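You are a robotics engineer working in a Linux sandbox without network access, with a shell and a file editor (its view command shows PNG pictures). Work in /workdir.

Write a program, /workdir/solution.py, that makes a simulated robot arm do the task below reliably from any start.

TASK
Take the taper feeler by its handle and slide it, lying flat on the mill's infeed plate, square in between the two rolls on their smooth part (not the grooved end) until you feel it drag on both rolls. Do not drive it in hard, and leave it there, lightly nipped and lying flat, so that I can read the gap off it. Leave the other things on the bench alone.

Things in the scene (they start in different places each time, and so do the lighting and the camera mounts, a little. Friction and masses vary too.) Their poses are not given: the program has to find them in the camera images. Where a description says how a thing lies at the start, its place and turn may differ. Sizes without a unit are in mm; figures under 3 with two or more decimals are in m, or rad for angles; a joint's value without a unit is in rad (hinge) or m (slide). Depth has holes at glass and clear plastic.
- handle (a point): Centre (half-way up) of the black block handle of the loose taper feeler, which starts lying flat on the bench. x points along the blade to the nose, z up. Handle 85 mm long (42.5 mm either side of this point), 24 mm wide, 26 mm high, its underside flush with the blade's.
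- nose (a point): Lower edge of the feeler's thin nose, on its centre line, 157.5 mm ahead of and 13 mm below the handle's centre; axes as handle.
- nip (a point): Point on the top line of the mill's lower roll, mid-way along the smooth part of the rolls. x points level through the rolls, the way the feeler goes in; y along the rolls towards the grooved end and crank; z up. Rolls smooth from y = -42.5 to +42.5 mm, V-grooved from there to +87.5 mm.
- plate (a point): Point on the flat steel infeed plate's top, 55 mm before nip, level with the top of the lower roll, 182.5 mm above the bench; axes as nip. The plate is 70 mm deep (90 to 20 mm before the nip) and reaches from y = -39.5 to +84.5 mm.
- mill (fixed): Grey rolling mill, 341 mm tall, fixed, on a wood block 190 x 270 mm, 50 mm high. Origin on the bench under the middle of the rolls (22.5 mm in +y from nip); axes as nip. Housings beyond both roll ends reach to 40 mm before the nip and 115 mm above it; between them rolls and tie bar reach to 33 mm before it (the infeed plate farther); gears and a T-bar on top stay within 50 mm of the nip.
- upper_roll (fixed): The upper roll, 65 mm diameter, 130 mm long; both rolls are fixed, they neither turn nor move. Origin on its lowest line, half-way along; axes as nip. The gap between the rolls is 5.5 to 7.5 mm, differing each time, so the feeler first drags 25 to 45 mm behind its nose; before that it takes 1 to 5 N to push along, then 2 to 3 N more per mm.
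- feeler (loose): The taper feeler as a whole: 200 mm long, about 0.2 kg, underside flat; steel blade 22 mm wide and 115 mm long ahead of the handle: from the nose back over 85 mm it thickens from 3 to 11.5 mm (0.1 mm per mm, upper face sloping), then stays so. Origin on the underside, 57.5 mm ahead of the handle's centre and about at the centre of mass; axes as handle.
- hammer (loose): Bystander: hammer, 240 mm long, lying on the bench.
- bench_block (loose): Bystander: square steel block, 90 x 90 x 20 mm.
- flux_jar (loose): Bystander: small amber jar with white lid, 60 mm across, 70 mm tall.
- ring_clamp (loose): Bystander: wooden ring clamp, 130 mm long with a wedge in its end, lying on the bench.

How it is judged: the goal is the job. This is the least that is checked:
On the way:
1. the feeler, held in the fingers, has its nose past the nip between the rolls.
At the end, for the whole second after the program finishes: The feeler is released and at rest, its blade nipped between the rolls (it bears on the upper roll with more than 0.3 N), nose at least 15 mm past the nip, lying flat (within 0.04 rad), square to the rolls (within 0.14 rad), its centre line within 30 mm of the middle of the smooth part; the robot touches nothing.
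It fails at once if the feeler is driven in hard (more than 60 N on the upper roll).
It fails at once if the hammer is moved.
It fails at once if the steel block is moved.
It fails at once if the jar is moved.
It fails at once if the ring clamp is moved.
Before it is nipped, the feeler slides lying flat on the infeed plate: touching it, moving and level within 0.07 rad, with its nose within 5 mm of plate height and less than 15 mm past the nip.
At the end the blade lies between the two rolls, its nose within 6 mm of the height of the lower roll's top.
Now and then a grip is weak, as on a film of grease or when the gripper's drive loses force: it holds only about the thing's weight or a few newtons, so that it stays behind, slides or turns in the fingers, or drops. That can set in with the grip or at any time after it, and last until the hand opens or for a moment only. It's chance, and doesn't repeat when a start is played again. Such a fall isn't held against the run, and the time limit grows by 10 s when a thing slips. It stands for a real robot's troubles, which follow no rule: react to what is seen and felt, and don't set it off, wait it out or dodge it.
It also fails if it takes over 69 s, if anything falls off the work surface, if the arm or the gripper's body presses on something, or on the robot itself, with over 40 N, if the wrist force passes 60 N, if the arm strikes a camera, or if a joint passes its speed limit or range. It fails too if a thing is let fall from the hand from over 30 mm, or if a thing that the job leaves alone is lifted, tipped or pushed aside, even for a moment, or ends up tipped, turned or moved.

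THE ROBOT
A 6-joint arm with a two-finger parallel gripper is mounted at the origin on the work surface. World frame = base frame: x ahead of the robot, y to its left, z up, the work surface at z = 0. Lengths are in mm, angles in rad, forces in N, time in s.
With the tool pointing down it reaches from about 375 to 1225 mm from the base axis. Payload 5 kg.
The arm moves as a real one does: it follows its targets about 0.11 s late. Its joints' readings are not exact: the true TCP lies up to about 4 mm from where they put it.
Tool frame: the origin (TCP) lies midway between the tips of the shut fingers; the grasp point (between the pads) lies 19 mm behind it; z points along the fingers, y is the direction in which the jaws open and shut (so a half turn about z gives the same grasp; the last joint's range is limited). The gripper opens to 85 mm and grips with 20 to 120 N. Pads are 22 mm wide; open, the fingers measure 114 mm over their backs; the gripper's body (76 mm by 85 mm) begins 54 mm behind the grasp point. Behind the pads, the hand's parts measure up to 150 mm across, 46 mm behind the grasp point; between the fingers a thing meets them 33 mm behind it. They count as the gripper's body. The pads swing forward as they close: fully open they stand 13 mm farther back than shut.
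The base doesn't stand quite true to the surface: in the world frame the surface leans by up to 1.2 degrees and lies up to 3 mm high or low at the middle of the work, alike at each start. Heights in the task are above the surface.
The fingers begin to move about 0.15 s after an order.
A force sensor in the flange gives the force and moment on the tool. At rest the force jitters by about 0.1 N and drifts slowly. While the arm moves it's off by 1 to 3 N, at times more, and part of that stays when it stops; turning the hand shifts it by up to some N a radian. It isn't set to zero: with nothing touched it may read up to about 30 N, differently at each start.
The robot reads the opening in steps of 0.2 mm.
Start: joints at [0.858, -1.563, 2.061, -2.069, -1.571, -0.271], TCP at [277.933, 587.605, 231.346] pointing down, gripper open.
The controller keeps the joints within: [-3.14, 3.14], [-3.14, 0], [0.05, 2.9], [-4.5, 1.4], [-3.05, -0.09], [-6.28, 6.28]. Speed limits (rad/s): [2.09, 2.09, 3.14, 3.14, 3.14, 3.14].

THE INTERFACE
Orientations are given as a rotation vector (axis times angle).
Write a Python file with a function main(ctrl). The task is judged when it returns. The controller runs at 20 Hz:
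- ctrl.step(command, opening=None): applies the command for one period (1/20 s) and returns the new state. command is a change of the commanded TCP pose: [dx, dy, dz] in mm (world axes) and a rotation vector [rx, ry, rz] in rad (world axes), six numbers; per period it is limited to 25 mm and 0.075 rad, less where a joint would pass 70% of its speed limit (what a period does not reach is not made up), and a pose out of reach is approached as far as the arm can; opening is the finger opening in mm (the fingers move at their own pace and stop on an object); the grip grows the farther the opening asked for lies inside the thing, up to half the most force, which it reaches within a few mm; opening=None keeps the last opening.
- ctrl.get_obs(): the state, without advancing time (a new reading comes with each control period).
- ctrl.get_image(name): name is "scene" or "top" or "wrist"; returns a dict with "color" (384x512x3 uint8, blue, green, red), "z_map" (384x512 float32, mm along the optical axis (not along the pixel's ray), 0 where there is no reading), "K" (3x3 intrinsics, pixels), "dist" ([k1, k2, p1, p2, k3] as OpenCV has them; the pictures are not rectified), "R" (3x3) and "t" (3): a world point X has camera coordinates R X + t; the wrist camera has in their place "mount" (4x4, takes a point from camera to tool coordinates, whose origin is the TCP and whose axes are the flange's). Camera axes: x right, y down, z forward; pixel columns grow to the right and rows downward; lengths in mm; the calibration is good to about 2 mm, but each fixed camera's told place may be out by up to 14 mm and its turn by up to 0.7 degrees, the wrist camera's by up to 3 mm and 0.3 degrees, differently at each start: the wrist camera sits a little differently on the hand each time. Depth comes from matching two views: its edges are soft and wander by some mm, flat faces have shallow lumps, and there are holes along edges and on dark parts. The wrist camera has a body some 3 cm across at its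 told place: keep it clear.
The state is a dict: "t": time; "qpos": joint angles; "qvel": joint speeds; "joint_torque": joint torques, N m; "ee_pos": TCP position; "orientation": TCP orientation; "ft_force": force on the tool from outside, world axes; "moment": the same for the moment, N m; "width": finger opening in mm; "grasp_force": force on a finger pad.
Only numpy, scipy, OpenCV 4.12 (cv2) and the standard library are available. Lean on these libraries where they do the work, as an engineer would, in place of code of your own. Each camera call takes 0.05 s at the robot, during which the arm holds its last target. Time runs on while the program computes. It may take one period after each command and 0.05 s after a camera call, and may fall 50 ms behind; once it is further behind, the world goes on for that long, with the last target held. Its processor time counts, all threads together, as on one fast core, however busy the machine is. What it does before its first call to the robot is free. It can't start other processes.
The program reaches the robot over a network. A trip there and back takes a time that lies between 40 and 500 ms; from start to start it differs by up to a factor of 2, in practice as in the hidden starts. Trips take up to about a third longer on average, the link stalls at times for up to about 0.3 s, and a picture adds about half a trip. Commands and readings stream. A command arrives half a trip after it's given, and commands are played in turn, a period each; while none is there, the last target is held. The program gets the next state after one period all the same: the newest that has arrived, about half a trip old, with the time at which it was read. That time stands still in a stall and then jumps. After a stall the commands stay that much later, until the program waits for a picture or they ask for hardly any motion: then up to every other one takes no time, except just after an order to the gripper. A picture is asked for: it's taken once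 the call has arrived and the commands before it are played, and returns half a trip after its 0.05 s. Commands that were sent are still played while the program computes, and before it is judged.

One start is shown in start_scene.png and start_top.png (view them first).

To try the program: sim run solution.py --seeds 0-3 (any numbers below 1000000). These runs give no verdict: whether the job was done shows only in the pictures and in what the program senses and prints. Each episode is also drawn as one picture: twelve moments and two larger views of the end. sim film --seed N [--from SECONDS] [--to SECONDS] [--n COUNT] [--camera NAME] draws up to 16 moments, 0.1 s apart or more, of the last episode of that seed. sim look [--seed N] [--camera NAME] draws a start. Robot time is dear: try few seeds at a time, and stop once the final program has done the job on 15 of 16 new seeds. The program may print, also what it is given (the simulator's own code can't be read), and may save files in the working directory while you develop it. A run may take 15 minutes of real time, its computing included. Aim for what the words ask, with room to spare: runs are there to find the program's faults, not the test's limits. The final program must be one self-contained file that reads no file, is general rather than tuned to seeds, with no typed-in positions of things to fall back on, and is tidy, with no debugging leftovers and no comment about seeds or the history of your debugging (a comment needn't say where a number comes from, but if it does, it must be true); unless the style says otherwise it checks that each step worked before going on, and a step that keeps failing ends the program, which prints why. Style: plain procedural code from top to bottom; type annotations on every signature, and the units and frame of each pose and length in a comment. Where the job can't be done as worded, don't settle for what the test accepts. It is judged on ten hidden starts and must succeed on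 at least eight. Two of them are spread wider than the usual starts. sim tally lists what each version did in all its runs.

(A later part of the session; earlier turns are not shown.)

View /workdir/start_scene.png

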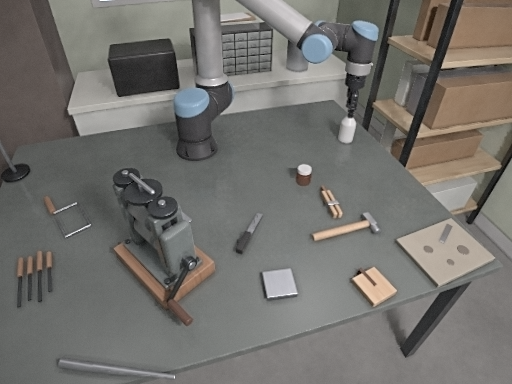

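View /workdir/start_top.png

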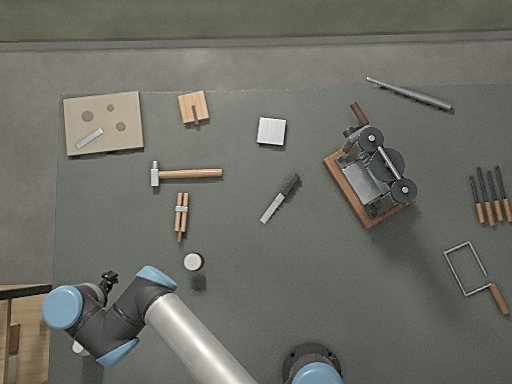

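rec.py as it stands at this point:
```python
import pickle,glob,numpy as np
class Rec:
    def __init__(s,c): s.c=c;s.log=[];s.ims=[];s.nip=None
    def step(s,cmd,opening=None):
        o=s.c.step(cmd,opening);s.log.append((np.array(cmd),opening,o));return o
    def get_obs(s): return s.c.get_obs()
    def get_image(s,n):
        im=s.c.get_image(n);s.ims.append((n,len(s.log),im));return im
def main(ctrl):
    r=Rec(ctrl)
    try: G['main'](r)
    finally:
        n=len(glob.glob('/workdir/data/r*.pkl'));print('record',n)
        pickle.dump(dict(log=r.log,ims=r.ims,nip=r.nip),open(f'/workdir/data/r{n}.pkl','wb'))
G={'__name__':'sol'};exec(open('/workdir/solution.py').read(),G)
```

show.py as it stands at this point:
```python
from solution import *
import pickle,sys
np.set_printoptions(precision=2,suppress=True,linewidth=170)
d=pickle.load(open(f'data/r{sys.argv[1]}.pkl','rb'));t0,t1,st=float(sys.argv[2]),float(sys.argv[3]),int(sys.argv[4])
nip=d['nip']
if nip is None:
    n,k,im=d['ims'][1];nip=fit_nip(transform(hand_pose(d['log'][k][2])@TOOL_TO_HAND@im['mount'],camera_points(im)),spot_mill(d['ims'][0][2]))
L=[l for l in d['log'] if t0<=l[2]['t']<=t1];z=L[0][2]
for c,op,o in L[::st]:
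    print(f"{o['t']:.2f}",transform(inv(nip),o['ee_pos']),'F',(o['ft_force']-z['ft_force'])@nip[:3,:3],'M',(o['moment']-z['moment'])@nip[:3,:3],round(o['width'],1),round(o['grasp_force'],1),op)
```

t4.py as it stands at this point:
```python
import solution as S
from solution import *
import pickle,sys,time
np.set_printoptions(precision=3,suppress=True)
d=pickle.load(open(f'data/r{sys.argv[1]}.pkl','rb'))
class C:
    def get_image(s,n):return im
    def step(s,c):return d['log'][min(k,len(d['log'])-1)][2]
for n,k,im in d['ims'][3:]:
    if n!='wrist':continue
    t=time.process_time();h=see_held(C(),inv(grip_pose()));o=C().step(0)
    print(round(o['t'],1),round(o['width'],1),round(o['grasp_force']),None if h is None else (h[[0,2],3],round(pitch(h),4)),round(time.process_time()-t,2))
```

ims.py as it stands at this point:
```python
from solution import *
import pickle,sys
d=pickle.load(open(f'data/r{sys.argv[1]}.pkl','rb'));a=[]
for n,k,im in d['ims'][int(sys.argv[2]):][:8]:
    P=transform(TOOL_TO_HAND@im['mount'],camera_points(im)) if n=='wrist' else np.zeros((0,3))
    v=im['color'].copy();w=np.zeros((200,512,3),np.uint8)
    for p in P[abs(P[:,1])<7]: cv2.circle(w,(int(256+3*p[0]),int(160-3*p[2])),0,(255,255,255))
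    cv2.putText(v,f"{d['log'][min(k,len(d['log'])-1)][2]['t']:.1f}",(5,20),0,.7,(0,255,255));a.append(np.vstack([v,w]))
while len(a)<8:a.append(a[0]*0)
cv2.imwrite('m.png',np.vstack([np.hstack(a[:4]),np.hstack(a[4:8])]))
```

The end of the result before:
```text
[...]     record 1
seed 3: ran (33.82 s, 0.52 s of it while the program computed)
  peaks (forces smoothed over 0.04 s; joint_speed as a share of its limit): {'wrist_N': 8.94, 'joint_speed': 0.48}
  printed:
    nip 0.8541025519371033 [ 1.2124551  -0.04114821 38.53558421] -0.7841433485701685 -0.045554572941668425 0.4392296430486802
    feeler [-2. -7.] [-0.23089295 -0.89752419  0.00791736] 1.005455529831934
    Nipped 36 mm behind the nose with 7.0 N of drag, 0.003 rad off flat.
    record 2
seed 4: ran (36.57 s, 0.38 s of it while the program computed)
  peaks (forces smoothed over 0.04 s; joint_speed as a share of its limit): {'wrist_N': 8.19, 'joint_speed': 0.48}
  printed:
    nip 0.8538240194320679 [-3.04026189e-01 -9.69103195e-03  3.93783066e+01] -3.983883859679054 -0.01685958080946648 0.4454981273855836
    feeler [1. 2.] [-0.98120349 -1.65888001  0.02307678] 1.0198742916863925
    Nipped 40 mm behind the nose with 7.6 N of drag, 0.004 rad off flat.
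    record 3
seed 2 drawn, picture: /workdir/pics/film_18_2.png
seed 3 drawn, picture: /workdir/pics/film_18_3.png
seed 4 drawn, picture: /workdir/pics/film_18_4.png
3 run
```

```bash
cd /workdir; sim run rec.py --seeds 102;sim run rec.py --seeds 117; python3 show.py 1 13 34 6
```

```text
seed 102: ran (4.91 s, 0.38 s of it while the program computed)
  peaks (forces smoothed over 0.04 s; joint_speed as a share of its limit): {'wrist_N': 0.85, 'joint_speed': 0.4}
  printed:
    nip 0.8638752102851868 [2.09239483e+00 5.05733406e-03 3.98694041e+01] 0.07900220797278124 -0.019570461360956415 0.48549259691689883
    Stopped: the arm cannot reach the handle without touching the mill.
    record 4
seed 102 drawn, picture: /workdir/pics/film_19_102.png
1 run
seed 117: ran (70.79 s, 0.45 s of it while the program computed)
  peaks (forces smoothed over 0.04 s; joint_speed as a share of its limit): {'wrist_N': 32.99, 'joint_speed': 0.48}
  printed:
    nip 0.8733333349227905 [ 0.77668496 -0.03906026 38.02797799] 0.029753919032138754 -0.8588615814437333 0.4916052577990868
    feeler [ 4. 14.] [-0.06547432  0.52247725  0.01890311] 1.1001041402488603
    The grip did not hold: gripping again.
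    feeler [1. 2.] [-0.58807016  0.01812014 -0.00113702] 0.9935233582829499
    The grip did not hold: gripping again.
    feeler [-2.  2.] [ 0.48640515 -0.33260548 -0.0136154 ] 0.9946658535793977
    The grip did not hold: gripping again.
    feeler [-2.  2.] [ 2.08519665 -0.4911461  -0.0173901 ] 1.0496392041140294
    The grip did not hold: gripping again.
    feeler [-2.  2.] [ 0.7238981  -0.72286948 -0.00917544] 0.9830575709903698
    The grip did not hold: gripping again.
    feeler [-2.  2.] [ 1.31906129 -0.49857164 -0.01567157] 0.9672259039647847
    The grip did not hold: gripping again.
    Stopped: the feeler could not be found, held and brought to the rolls.
    record 5
seed 117 drawn, picture: /workdir/pics/film_20_117.png
1 run
nip 0.8620955348014832 [ 2.11  0.02 38.5 ] -0.2442519989736418 0.21753822928025102 0.4733404346725365
13.01 [-471.55   51.7    31.21] F [0. 0. 0.] M [0. 0. 0.] 22.9 58.7 None
13.31 [-391.93   31.38   29.79] F [-0.22  0.31  0.33] M [-0.05 -0.1  -0.02] 22.9 58.7 None
13.61 [-306.53    9.18   28.14] F [ 4.44 -1.41  0.74] M [-0.1  -0.19 -0.03] 22.9 58.7 None
13.91 [-272.92    0.19   27.39] F [ 2.59 -0.3   0.45] M [-0.06 -0.09 -0.04] 22.9 58.7 None
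14.53 [-272.28   -0.02   27.36] F [ 1.81 -0.2   0.03] M [-0.04 -0.01 -0.03] 22.9 58.7 None
14.82 [-269.98   -0.01   26.83] F [ 1.74 -0.68  0.56] M [-0.03  0.1  -0.04] 22.9 58.7 None
15.12 [-240.14    0.07   19.45] F [ 1.82 -0.55  1.57] M [-0.03 -0.01 -0.03] 22.9 58.7 None
15.43 [-209.91    0.01   12.02] F [2.85 0.11 0.74] M [-0.02 -0.14 -0.03] 22.9 58.7 None
15.72 [-207.24    0.     11.37] F [ 1.87 -0.74  1.  ] M [-0.02 -0.02 -0.03] 22.9 58.7 None
16.02 [-207.24    0.01   11.38] F [ 1.77 -0.76  1.05] M [-0.02 -0.02 -0.03] 22.9 58.7 None
16.32 [-207.24    0.01   10.76] F [ 2.05 -0.07  0.9 ] M [-0.03 -0.02 -0.03] 22.9 58.7 None
16.62 [-207.24    0.01    9.96] F [ 1.83 -0.4   0.64] M [-0.03 -0.02 -0.04] 22.9 58.7 None
16.93 [-207.24    0.      9.15] F [ 2.51 -0.72  0.87] M [-0.02 -0.02 -0.04] 22.9 58.7 None
17.23 [-207.24    0.      8.34] F [ 2.23 -0.4   0.44] M [-0.04 -0.01 -0.03] 22.9 58.7 None
17.52 [-207.24    0.      7.52] F [ 2.42 -0.4   0.18] M [-0.03 -0.02 -0.05] 22.9 58.7 None
17.82 [-207.24    0.      6.7 ] F [ 2.25 -0.29  0.56] M [-0.03 -0.02 -0.05] 22.9 58.7 None
18.12 [-207.24    0.01    5.89] F [ 2.33 -0.38  1.28] M [-0.04 -0.06 -0.04] 22.9 58.7 None
18.43 [-207.17    0.09    5.19] F [ 1.89 -0.55  2.95] M [-0.06 -0.19 -0.05] 22.9 58.9 None
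19.04 [-207.15    0.12    5.04] F [ 1.95 -0.41  3.19] M [-0.08 -0.21 -0.06] 22.9 59.0 None
19.34 [-206.99    0.12    5.04] F [ 1.7  -0.34  3.01] M [-0.04 -0.16 -0.04] 22.9 59.0 None
19.64 [-202.26    0.13    5.05] F [ 1.88 -0.72  2.35] M [-0.03 -0.21 -0.03] 22.9 59.0 None
19.94 [-197.69    0.13    5.05] F [1.44 0.14 2.01] M [-0.05 -0.21 -0.03] 22.9 59.0 None
20.24 [-193.14    0.13    5.04] F [ 1.78 -0.3   1.87] M [-0.06 -0.2  -0.03] 22.9 59.0 None
20.54 [-188.61    0.13    5.04] F [ 2.22 -0.13  1.71] M [-0.05 -0.2  -0.05] 22.9 59.0 None
20.84 [-184.07    0.13    5.04] F [ 2.11 -0.68  2.2 ] M [-0.04 -0.2  -0.03] 22.9 59.0 None
21.14 [-179.52    0.12    5.03] F [ 1.68 -0.38  2.17] M [-0.05 -0.19 -0.02] 22.9 59.0 None
21.44 [-174.97    0.12    5.03] F [ 2.03 -0.32  1.94] M [-0.05 -0.18 -0.04] 22.9 59.0 None
21.74 [-170.42    0.12    5.03] F [ 1.82 -0.46  2.47] M [-0.05 -0.18 -0.03] 22.9 59.0 None
22.04 [-165.86    0.12    5.02] F [ 2.43 -0.46  1.91] M [-0.05 -0.17 -0.04] 22.9 59.0 None
22.34 [-161.31    0.11    5.02] F [ 2.13 -0.07  2.32] M [-0.05 -0.16 -0.04] 22.9 59.0 None
22.64 [-156.76    0.11    5.01] F [ 2.33 -0.48  2.34] M [-0.05 -0.15 -0.04] 22.9 59.0 None
22.94 [-152.22    0.1     5.01] F [ 2.08 -0.25  2.12] M [-0.03 -0.13 -0.03] 22.9 59.0 None
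23.24 [-147.67    0.11    5.01] F [ 1.98 -0.51  2.14] M [-0.04 -0.17 -0.03] 22.9 59.0 None
23.54 [-143.13    0.11    5.01] F [ 1.98 -0.39  2.38] M [-0.04 -0.16 -0.03] 22.9 59.0 None
23.84 [-138.63    0.11    5.01] F [ 2.59 -0.53  2.73] M [-0.03 -0.16 -0.04] 22.9 59.0 None
24.49 [-137.64    0.1     5.  ] F [1.8  0.05 2.61] M [-0.03 -0.15 -0.03] 22.9 58.9 None
24.79 [-137.64    0.1     5.  ] F [ 1.89 -0.02  2.61] M [-0.03 -0.15 -0.03] 22.9 58.9 None
25.41 [-137.64    0.11    5.  ] F [ 1.71 -0.11  2.44] M [-0.02 -0.14 -0.02] 22.9 58.9 None
25.71 [-136.44    0.1     4.99] F [ 2.26 -0.39  2.34] M [-0.05 -0.16 -0.05] 22.9 58.9 None
26.01 [-135.19    0.1     4.97] F [2.01 0.09 2.25] M [-0.05 -0.14 -0.03] 22.9 58.9 None
26.31 [-133.93    0.1     4.96] F [ 2.52 -0.64  1.61] M [-0.05 -0.14 -0.04] 22.9 58.9 None
26.61 [-132.66    0.1     4.95] F [ 2.58 -0.6   1.6 ] M [-0.04 -0.13 -0.05] 22.9 58.9 None
26.91 [-131.39    0.1     4.93] F [ 2.59 -0.88  2.24] M [-0.04 -0.13 -0.04] 22.9 58.9 None
27.21 [-130.12    0.1     4.92] F [ 2.34 -0.41  1.8 ] M [-0.04 -0.13 -0.04] 22.9 58.9 None
27.51 [-128.84    0.1     4.91] F [ 2.13 -0.9   2.15] M [-0.03 -0.13 -0.04] 22.9 58.9 None
27.81 [-127.56    0.1     4.9 ] F [ 2.31 -0.35  2.08] M [-0.04 -0.13 -0.03] 22.9 58.9 None
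28.11 [-126.28    0.1     4.88] F [ 1.86 -0.2   2.11] M [-0.05 -0.12 -0.03] 22.9 58.9 None
28.41 [-125.01    0.1     4.87] F [ 1.71 -0.22  2.22] M [-0.05 -0.08 -0.03] 22.9 58.9 None
28.71 [-123.91    0.06    4.77] F [-0.53  0.19  2.68] M [-0.09  0.76 -0.03] 22.9 59.0 None
29.01 [-123.09    0.01    4.64] F [-5.42  0.18  3.43] M [-0.08  1.88 -0.03] 22.9 59.1 None
29.31 [-123.04   -0.      4.61] F [-6.04  0.24  3.58] M [-0.08  2.05 -0.03] 22.9 59.1 None
29.93 [-123.04    0.      4.61] F [-6.01  0.08  3.72] M [-0.06  2.06 -0.03] 22.9 59.1 None
30.23 [-122.49    0.15    4.91] F [1.98 0.05 2.85] M [-0.04 -0.12 -0.03] 47.3 0.0 None
30.84 [-122.47    0.15    4.91] F [2.11 0.12 2.59] M [-0.04 -0.12 -0.04] 50.0 0.0 None
31.14 [-124.15    0.04    7.22] F [ 2.9  -0.33  1.39] M [-0.04 -0.18 -0.04] 50.0 0.0 None
31.44 [-143.99    0.19   38.  ] F [3.73 1.02 2.58] M [-0.04 -0.11 -0.04] 50.0 0.0 None
31.74 [-160.92    0.29   64.42] F [2.72 0.23 3.08] M [-0.04 -0.07 -0.04] 50.0 0.0 None
```

```bash
cd /workdir; python3 t4.py 5 2>&1 | head -12; python3 ims.py 5 2; python3 show.py 5 8 22 3 | cut -c1-120
```

View /workdir/m.png

```text
10.4 23.8 11 None 0.65
10.7 23.8 11 None 0.55
17.8 85.0 0 None 0.14
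21.2 22.9 59 None 0.87
21.5 22.9 59 None 0.58
28.4 85.0 0 None 0.14
31.8 22.9 59 None 0.82
32.0 22.9 59 None 0.54
39.0 85.0 0 None 0.15
42.3 22.9 59 None 0.88
42.6 22.9 59 None 0.68
49.5 85.0 0 None 0.12
nip 0.8733333349227905 [ 0.78 -0.04 38.03] 0.02975391904822544 -0.8588615814448985 0.491605260070763
8.01 [-168.23   80.11 -115.06] F [0. 0. 0.] M [0. 0. 0.] 50.0 0.0 50.0
8.16 [-167.17   78.8  -133.84] F [-1.27 -0.54 -0.81] M [-0.03  0.   -0.  ] 50.0 0.0 None
8.31 [-166.89   78.7  -137.42] F [-0.21 -0.29  0.71] M [-0.01  0.01  0.  ] 50.0 0.0 None
8.46 [-166.81   78.82 -137.49] F [-0.21 -0.53  0.78] M [-0.    0.01 -0.  ] 50.0 0.0 None
8.61 [-166.79   78.85 -137.58] F [-0.23 -0.48  1.09] M [-0.01  0.01  0.  ] 50.0 0.0 None
8.76 [-166.72   78.96 -141.27] F [-0.34  0.14  1.54] M [-0.01  0.01 -0.  ] 50.0 0.0 None
8.91 [-166.7    78.89 -151.54] F [-1.43 -0.45  0.84] M [ 0. -0. -0.] 50.0 0.0 None
9.06 [-166.71   78.76 -164.3 ] F [-0.52 -0.46  0.69] M [-0.    0.01  0.  ] 50.0 0.0 None
9.21 [-166.73   78.61 -174.11] F [-0.91  0.27  0.22] M [-0.01  0.01 -0.01] 50.0 0.0 None
9.36 [-166.73   78.59 -177.29] F [-0.3  -0.88  1.17] M [0.01 0.01 0.  ] 50.0 0.0 None
9.51 [-166.69   78.68 -177.46] F [-0.37 -0.54  1.39] M [-0.    0.01 -0.01] 50.0 0.0 None
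9.66 [-166.68   78.69 -177.45] F [-0.38 -0.45  1.33] M [ 0.    0.01 -0.01] 50.0 0.0 None
9.81 [-166.67   78.7  -177.44] F [-0.35 -0.56  1.18] M [-0.01  0.01 -0.  ] 46.4 0.0 None
9.96 [-166.68   78.72 -177.43] F [-1.72  0.82  2.11] M [ 0.24  0.21 -0.02] 24.2 0.9 None
10.11 [-166.5    78.97 -177.21] F [-0.37 -0.08  4.15] M [ 0.16  0.01 -0.01] 22.9 59.4 None
10.70 [-166.62   78.77 -177.38] F [ 0.01 -0.23  1.74] M [ 0.06 -0.02  0.  ] 23.8 11.0 None
10.85 [-166.62   78.77 -177.38] F [-0.05 -0.13  1.53] M [ 0.08 -0.04 -0.  ] 23.8 11.0 None
11.00 [-166.79   78.55 -175.75] F [-0.58 -0.08 -0.64] M [ 0.04  0.06 -0.02] 23.8 10.3 None
11.15 [-166.76   78.62 -172.14] F [-0.25 -0.58 -0.16] M [-0.01 -0.01 -0.  ] 23.8 9.1 None
11.30 [-166.77   78.61 -171.57] F [-0.11 -0.14 -0.87] M [ 0.06 -0.01 -0.01] 23.8 10.1 None
11.45 [-166.78   78.59 -171.57] F [-0.13 -0.03 -0.8 ] M [ 0.08 -0.   -0.01] 23.8 10.9 None
11.60 [-166.78   78.59 -171.56] F [ 0.   -0.31 -0.79] M [ 0.07 -0.   -0.01] 23.8 10.9 None
11.75 [-166.73   78.64 -171.84] F [ 0.12 -0.4   1.02] M [-0.09 -0.04  0.  ] 23.8 11.2 None
11.90 [-166.71   78.65 -172.93] F [ 0.19 -0.01  1.34] M [-0.06 -0.04  0.  ] 23.8 11.6 None
12.05 [-166.71   78.64 -173.96] F [-0.14 -0.71  1.18] M [-0.06 -0.03 -0.  ] 23.8 12.0 None
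12.20 [-166.7    78.64 -175.05] F [-0.13 -0.38  2.04] M [-0.06 -0.02 -0.  ] 23.8 12.5 None
12.35 [-166.7    78.64 -176.09] F [ 0.26 -0.52  2.48] M [-0.06 -0.02  0.  ] 23.8 12.9 None
12.50 [-166.71   78.64 -177.18] F [-0.06 -0.28  1.82] M [-0.03 -0.01 -0.01] 23.8 11.0 None
12.65 [-166.71   78.63 -178.24] F [ 0.21 -0.88  1.97] M [-0.03  0.   -0.01] 23.8 11.0 None
12.80 [-166.71   78.62 -179.24] F [-0.2  -0.84  1.75] M [ 0.03  0.02 -0.01] 23.8 11.0 None
12.95 [-166.71   78.62 -179.48] F [-0.62 -0.95  1.85] M [-0.01  0.03 -0.01] 23.8 11.0 None
13.10 [-166.71   78.62 -179.49] F [-0.79 -0.93  1.74] M [-0.01  0.02 -0.01] 23.8 11.0 36.0
13.25 [-166.71   78.62 -179.49] F [-0.64 -0.89  1.88] M [-0.02  0.02 -0.  ] 23.8 11.0 None
13.40 [-166.74   78.58 -179.53] F [-0.48 -0.56  1.07] M [-0.  0. -0.] 34.4 0.0 None
13.55 [-166.75   78.57 -179.54] F [-0.59 -0.43  0.99] M [ 0.  0. -0.] 36.0 0.0 None
13.70 [-166.75   78.57 -179.54] F [-0.5  -0.78  0.86] M [-0.  0. -0.] 36.0 0.0 None
13.85 [-166.75   78.57 -179.54] F [-0.66 -0.82  1.19] M [ 0.01  0.01 -0.01] 36.0 0.0 None
14.00 [-166.75   78.57 -179.54] F [-0.69 -0.65  0.83] M [ 0.01  0.   -0.  ] 36.0 0.0 None
14.15 [-166.75   78.57 -179.54] F [-0.69 -0.69  1.1 ] M [ 0.   -0.   -0.01] 36.0 0.0 None
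14.30 [-166.75   78.57 -179.54] F [-0.57 -0.68  1.02] M [ 0.01  0.   -0.01] 36.0 0.0 None
14.45 [-166.75   78.57 -179.54] F [-0.79 -0.48  0.94] M [ 0.01 -0.   -0.01] 36.0 0.0 None
14.60 [-166.75   78.57 -179.54] F [-0.76 -0.76  0.96] M [ 0.   -0.   -0.01] 36.0 0.0 None
14.75 [-166.75   78.57 -179.54] F [-0.71 -0.79  0.78] M [ 0.    0.   -0.01] 36.0 0.0 None
14.90 [-166.75   78.57 -179.54] F [-0.86 -0.86  0.91] M [ 0.    0.   -0.01] 36.0 0.0 None
15.05 [-166.75   78.57 -179.54] F [-0.91 -0.74  0.88] M [ 0.  0. -0.] 36.0 0.0 None
15.20 [-166.75   78.57 -179.54] F [-0.69 -0.64  0.96] M [ 0.01  0.01 -0.01] 36.0 0.0 None
15.35 [-166.78   78.52 -179.37] F [-0.44 -0.71  0.49] M [0.   0.01 0.  ] 36.0 0.0 None
15.50 [-166.88   78.4  -172.89] F [-0.67 -0.22 -0.79] M [ 0.   -0.   -0.01] 36.0 0.0 None
15.65 [-166.88   78.59 -155.05] F [-0.43 -0.91 -0.57] M [ 0.01  0.01 -0.  ] 36.0 0.0 None
15.80 [-166.81   78.88 -132.61] F [-0.22 -0.8   0.24] M [-0.01  0.   -0.01] 36.0 0.0 None
15.95 [-166.78   79.1  -115.35] F [-0.24 -1.07  1.28] M [-0.01  0.01 -0.01] 36.0 0.0 None
16.10 [-166.82   79.07 -109.79] F [-0.79  0.05  0.69] M [-0.02  0.01 -0.01] 36.0 0.0 None
16.25 [-166.91   78.92 -109.52] F [-0.77 -0.37  0.58] M [-0.02 -0.01 -0.01] 36.0 0.0 None
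16.40 [-166.92   78.89 -109.53] F [-0.64 -0.07  0.63] M [-0.01 -0.   -0.02] 36.0 0.0 85.0
16.55 [-167.16   78.6  -105.67] F [-0.21 -0.74 -0.6 ] M [-0.    0.01 -0.01] 39.5 0.0 85.0
16.70 [-167.7    78.29  -87.04] F [-0.22 -0.75 -0.99] M [-0.    0.01 -0.01] 61.5 0.0 85.0
16.85 [-168.5    77.97  -55.47] F [ 1.06  0.39 -1.35] M [ 0.01  0.   -0.01] 81.9 0.0 85.0
17.00 [-169.46   77.54  -19.32] F [ 0.31 -0.46  0.14] M [-0.01  0.01 -0.01] 85.0 0.0 85.0
17.15 [-170.33   77.08   11.71] F [-0.81 -0.77  0.63] M [-0.    0.02 -0.01] 85.0 0.0 85.0
17.30 [-170.86   76.79   29.28] F [ 0.12 -0.31  1.6 ] M [-0.01  0.02 -0.  ] 85.0 0.0 None
17.45 [-171.08   76.52   32.48] F [-0.74  0.15  0.54] M [-0.01  0.01 -0.01] 85.0 0.0 None
17.82 [-171.14   76.4    32.51] F [-0.42 -0.02  0.12] M [-0.01  0.01 -0.01] 85.0 0.0 None
17.98 [-171.14   76.4    32.5 ] F [-0.41  0.02  0.16] M [-0.01  0.01 -0.01] 85.0 0.0 50.0
18.12 [-170.82   76.65   28.39] F [-0.02 -0.43  1.54] M [0.01 0.02 0.  ] 81.5 0.0 50.0
18.27 [-170.14   76.88    8.11] F [ 0.5  -0.78  1.32] M [ 0.01  0.02 -0.  ] 61.0 0.0 50.0
18.43 [-169.04   77.04  -26.68] F [-0.48 -1.17  0.69] M [ 0.01  0.   -0.01] 50.0 0.0 50.0
18.57 [-167.83   77.07  -67.7 ] F [-1.42 -0.98  0.91] M [ 0.01 -0.   -0.01] 50.0 0.0 50.0
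18.73 [-166.82   76.94 -105.03] F [-0.54 -0.01 -0.86] M [-0.02  0.   -0.  ] 50.0 0.0 50.0
18.88 [-166.17   76.82 -129.63] F [-0.7   0.01  0.39] M [-0.    0.01 -0.01] 50.0 0.0 None
19.02 [-165.98   76.77 -137.15] F [-0.21 -0.11  0.61] M [-0.02  0.01 -0.01] 50.0 0.0 None
19.18 [-165.86   76.98 -137.53] F [-0.45 -0.31  0.69] M [-0.01  0.01 -0.01] 50.0 0.0 None
19.32 [-165.84   77.01 -137.51] F [-0.57  0.05  0.66] M [-0.02  0.01 -0.01] 50.0 0.0 None
19.48 [-165.78   77.12 -139.29] F [-0.23 -0.48  1.16] M [-0.    0.01 -0.01] 50.0 0.0 None
19.62 [-165.74   77.12 -147.54] F [0.02 0.05 1.43] M [-0.01  0.02 -0.  ] 50.0 0.0 None
19.77 [-165.74   76.98 -160.12] F [-1.07 -1.15  0.68] M [-0.    0.02 -0.  ] 50.0 0.0 None
19.93 [-165.76   76.84 -171.47] F [-0.43 -0.69  0.71] M [-0.02  0.01 -0.01] 50.0 0.0 None
20.07 [-165.8    76.73 -176.92] F [-0.73 -0.    0.15] M [-0.01  0.   -0.01] 50.0 0.0 None
20.23 [-165.74   76.83 -177.48] F [-0.13  0.29  0.64] M [-0.02  0.01 -0.  ] 50.0 0.0 None
20.38 [-165.73   76.85 -177.48] F [-0.29  0.41  0.84] M [-0.03  0.02 -0.01] 50.0 0.0 None
20.52 [-165.73   76.86 -177.47] F [-0.47  0.1   0.91] M [-0.02  0.01 -0.01] 50.0 0.0 None
20.68 [-165.73   76.86 -177.47] F [-0.39  0.42  0.85] M [-0.01  0.02 -0.  ] 31.7 0.0 None
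20.82 [-165.54   77.14 -177.23] F [0.1  0.08 4.17] M [ 0.13  0.01 -0.01] 22.9 59.4 None
21.20 [-165.55   77.14 -177.23] F [ 0.1  -0.01  4.46] M [ 0.14  0.01 -0.  ] 22.9 59.4 None
21.57 [-165.55   77.14 -177.23] F [ 0.11 -0.13  4.25] M [ 0.14  0.02 -0.01] 22.9 59.4 None
21.73 [-165.78   76.77 -176.84] F [-0.01 -0.06 -1.53] M [ 0.05 -0.05 -0.01] 22.9 58.6 None
21.88 [-165.97   76.53 -173.2 ] F [ 0.11  0.24 -1.71] M [ 0.06 -0.07 -0.  ] 22.9 58.7 None
```

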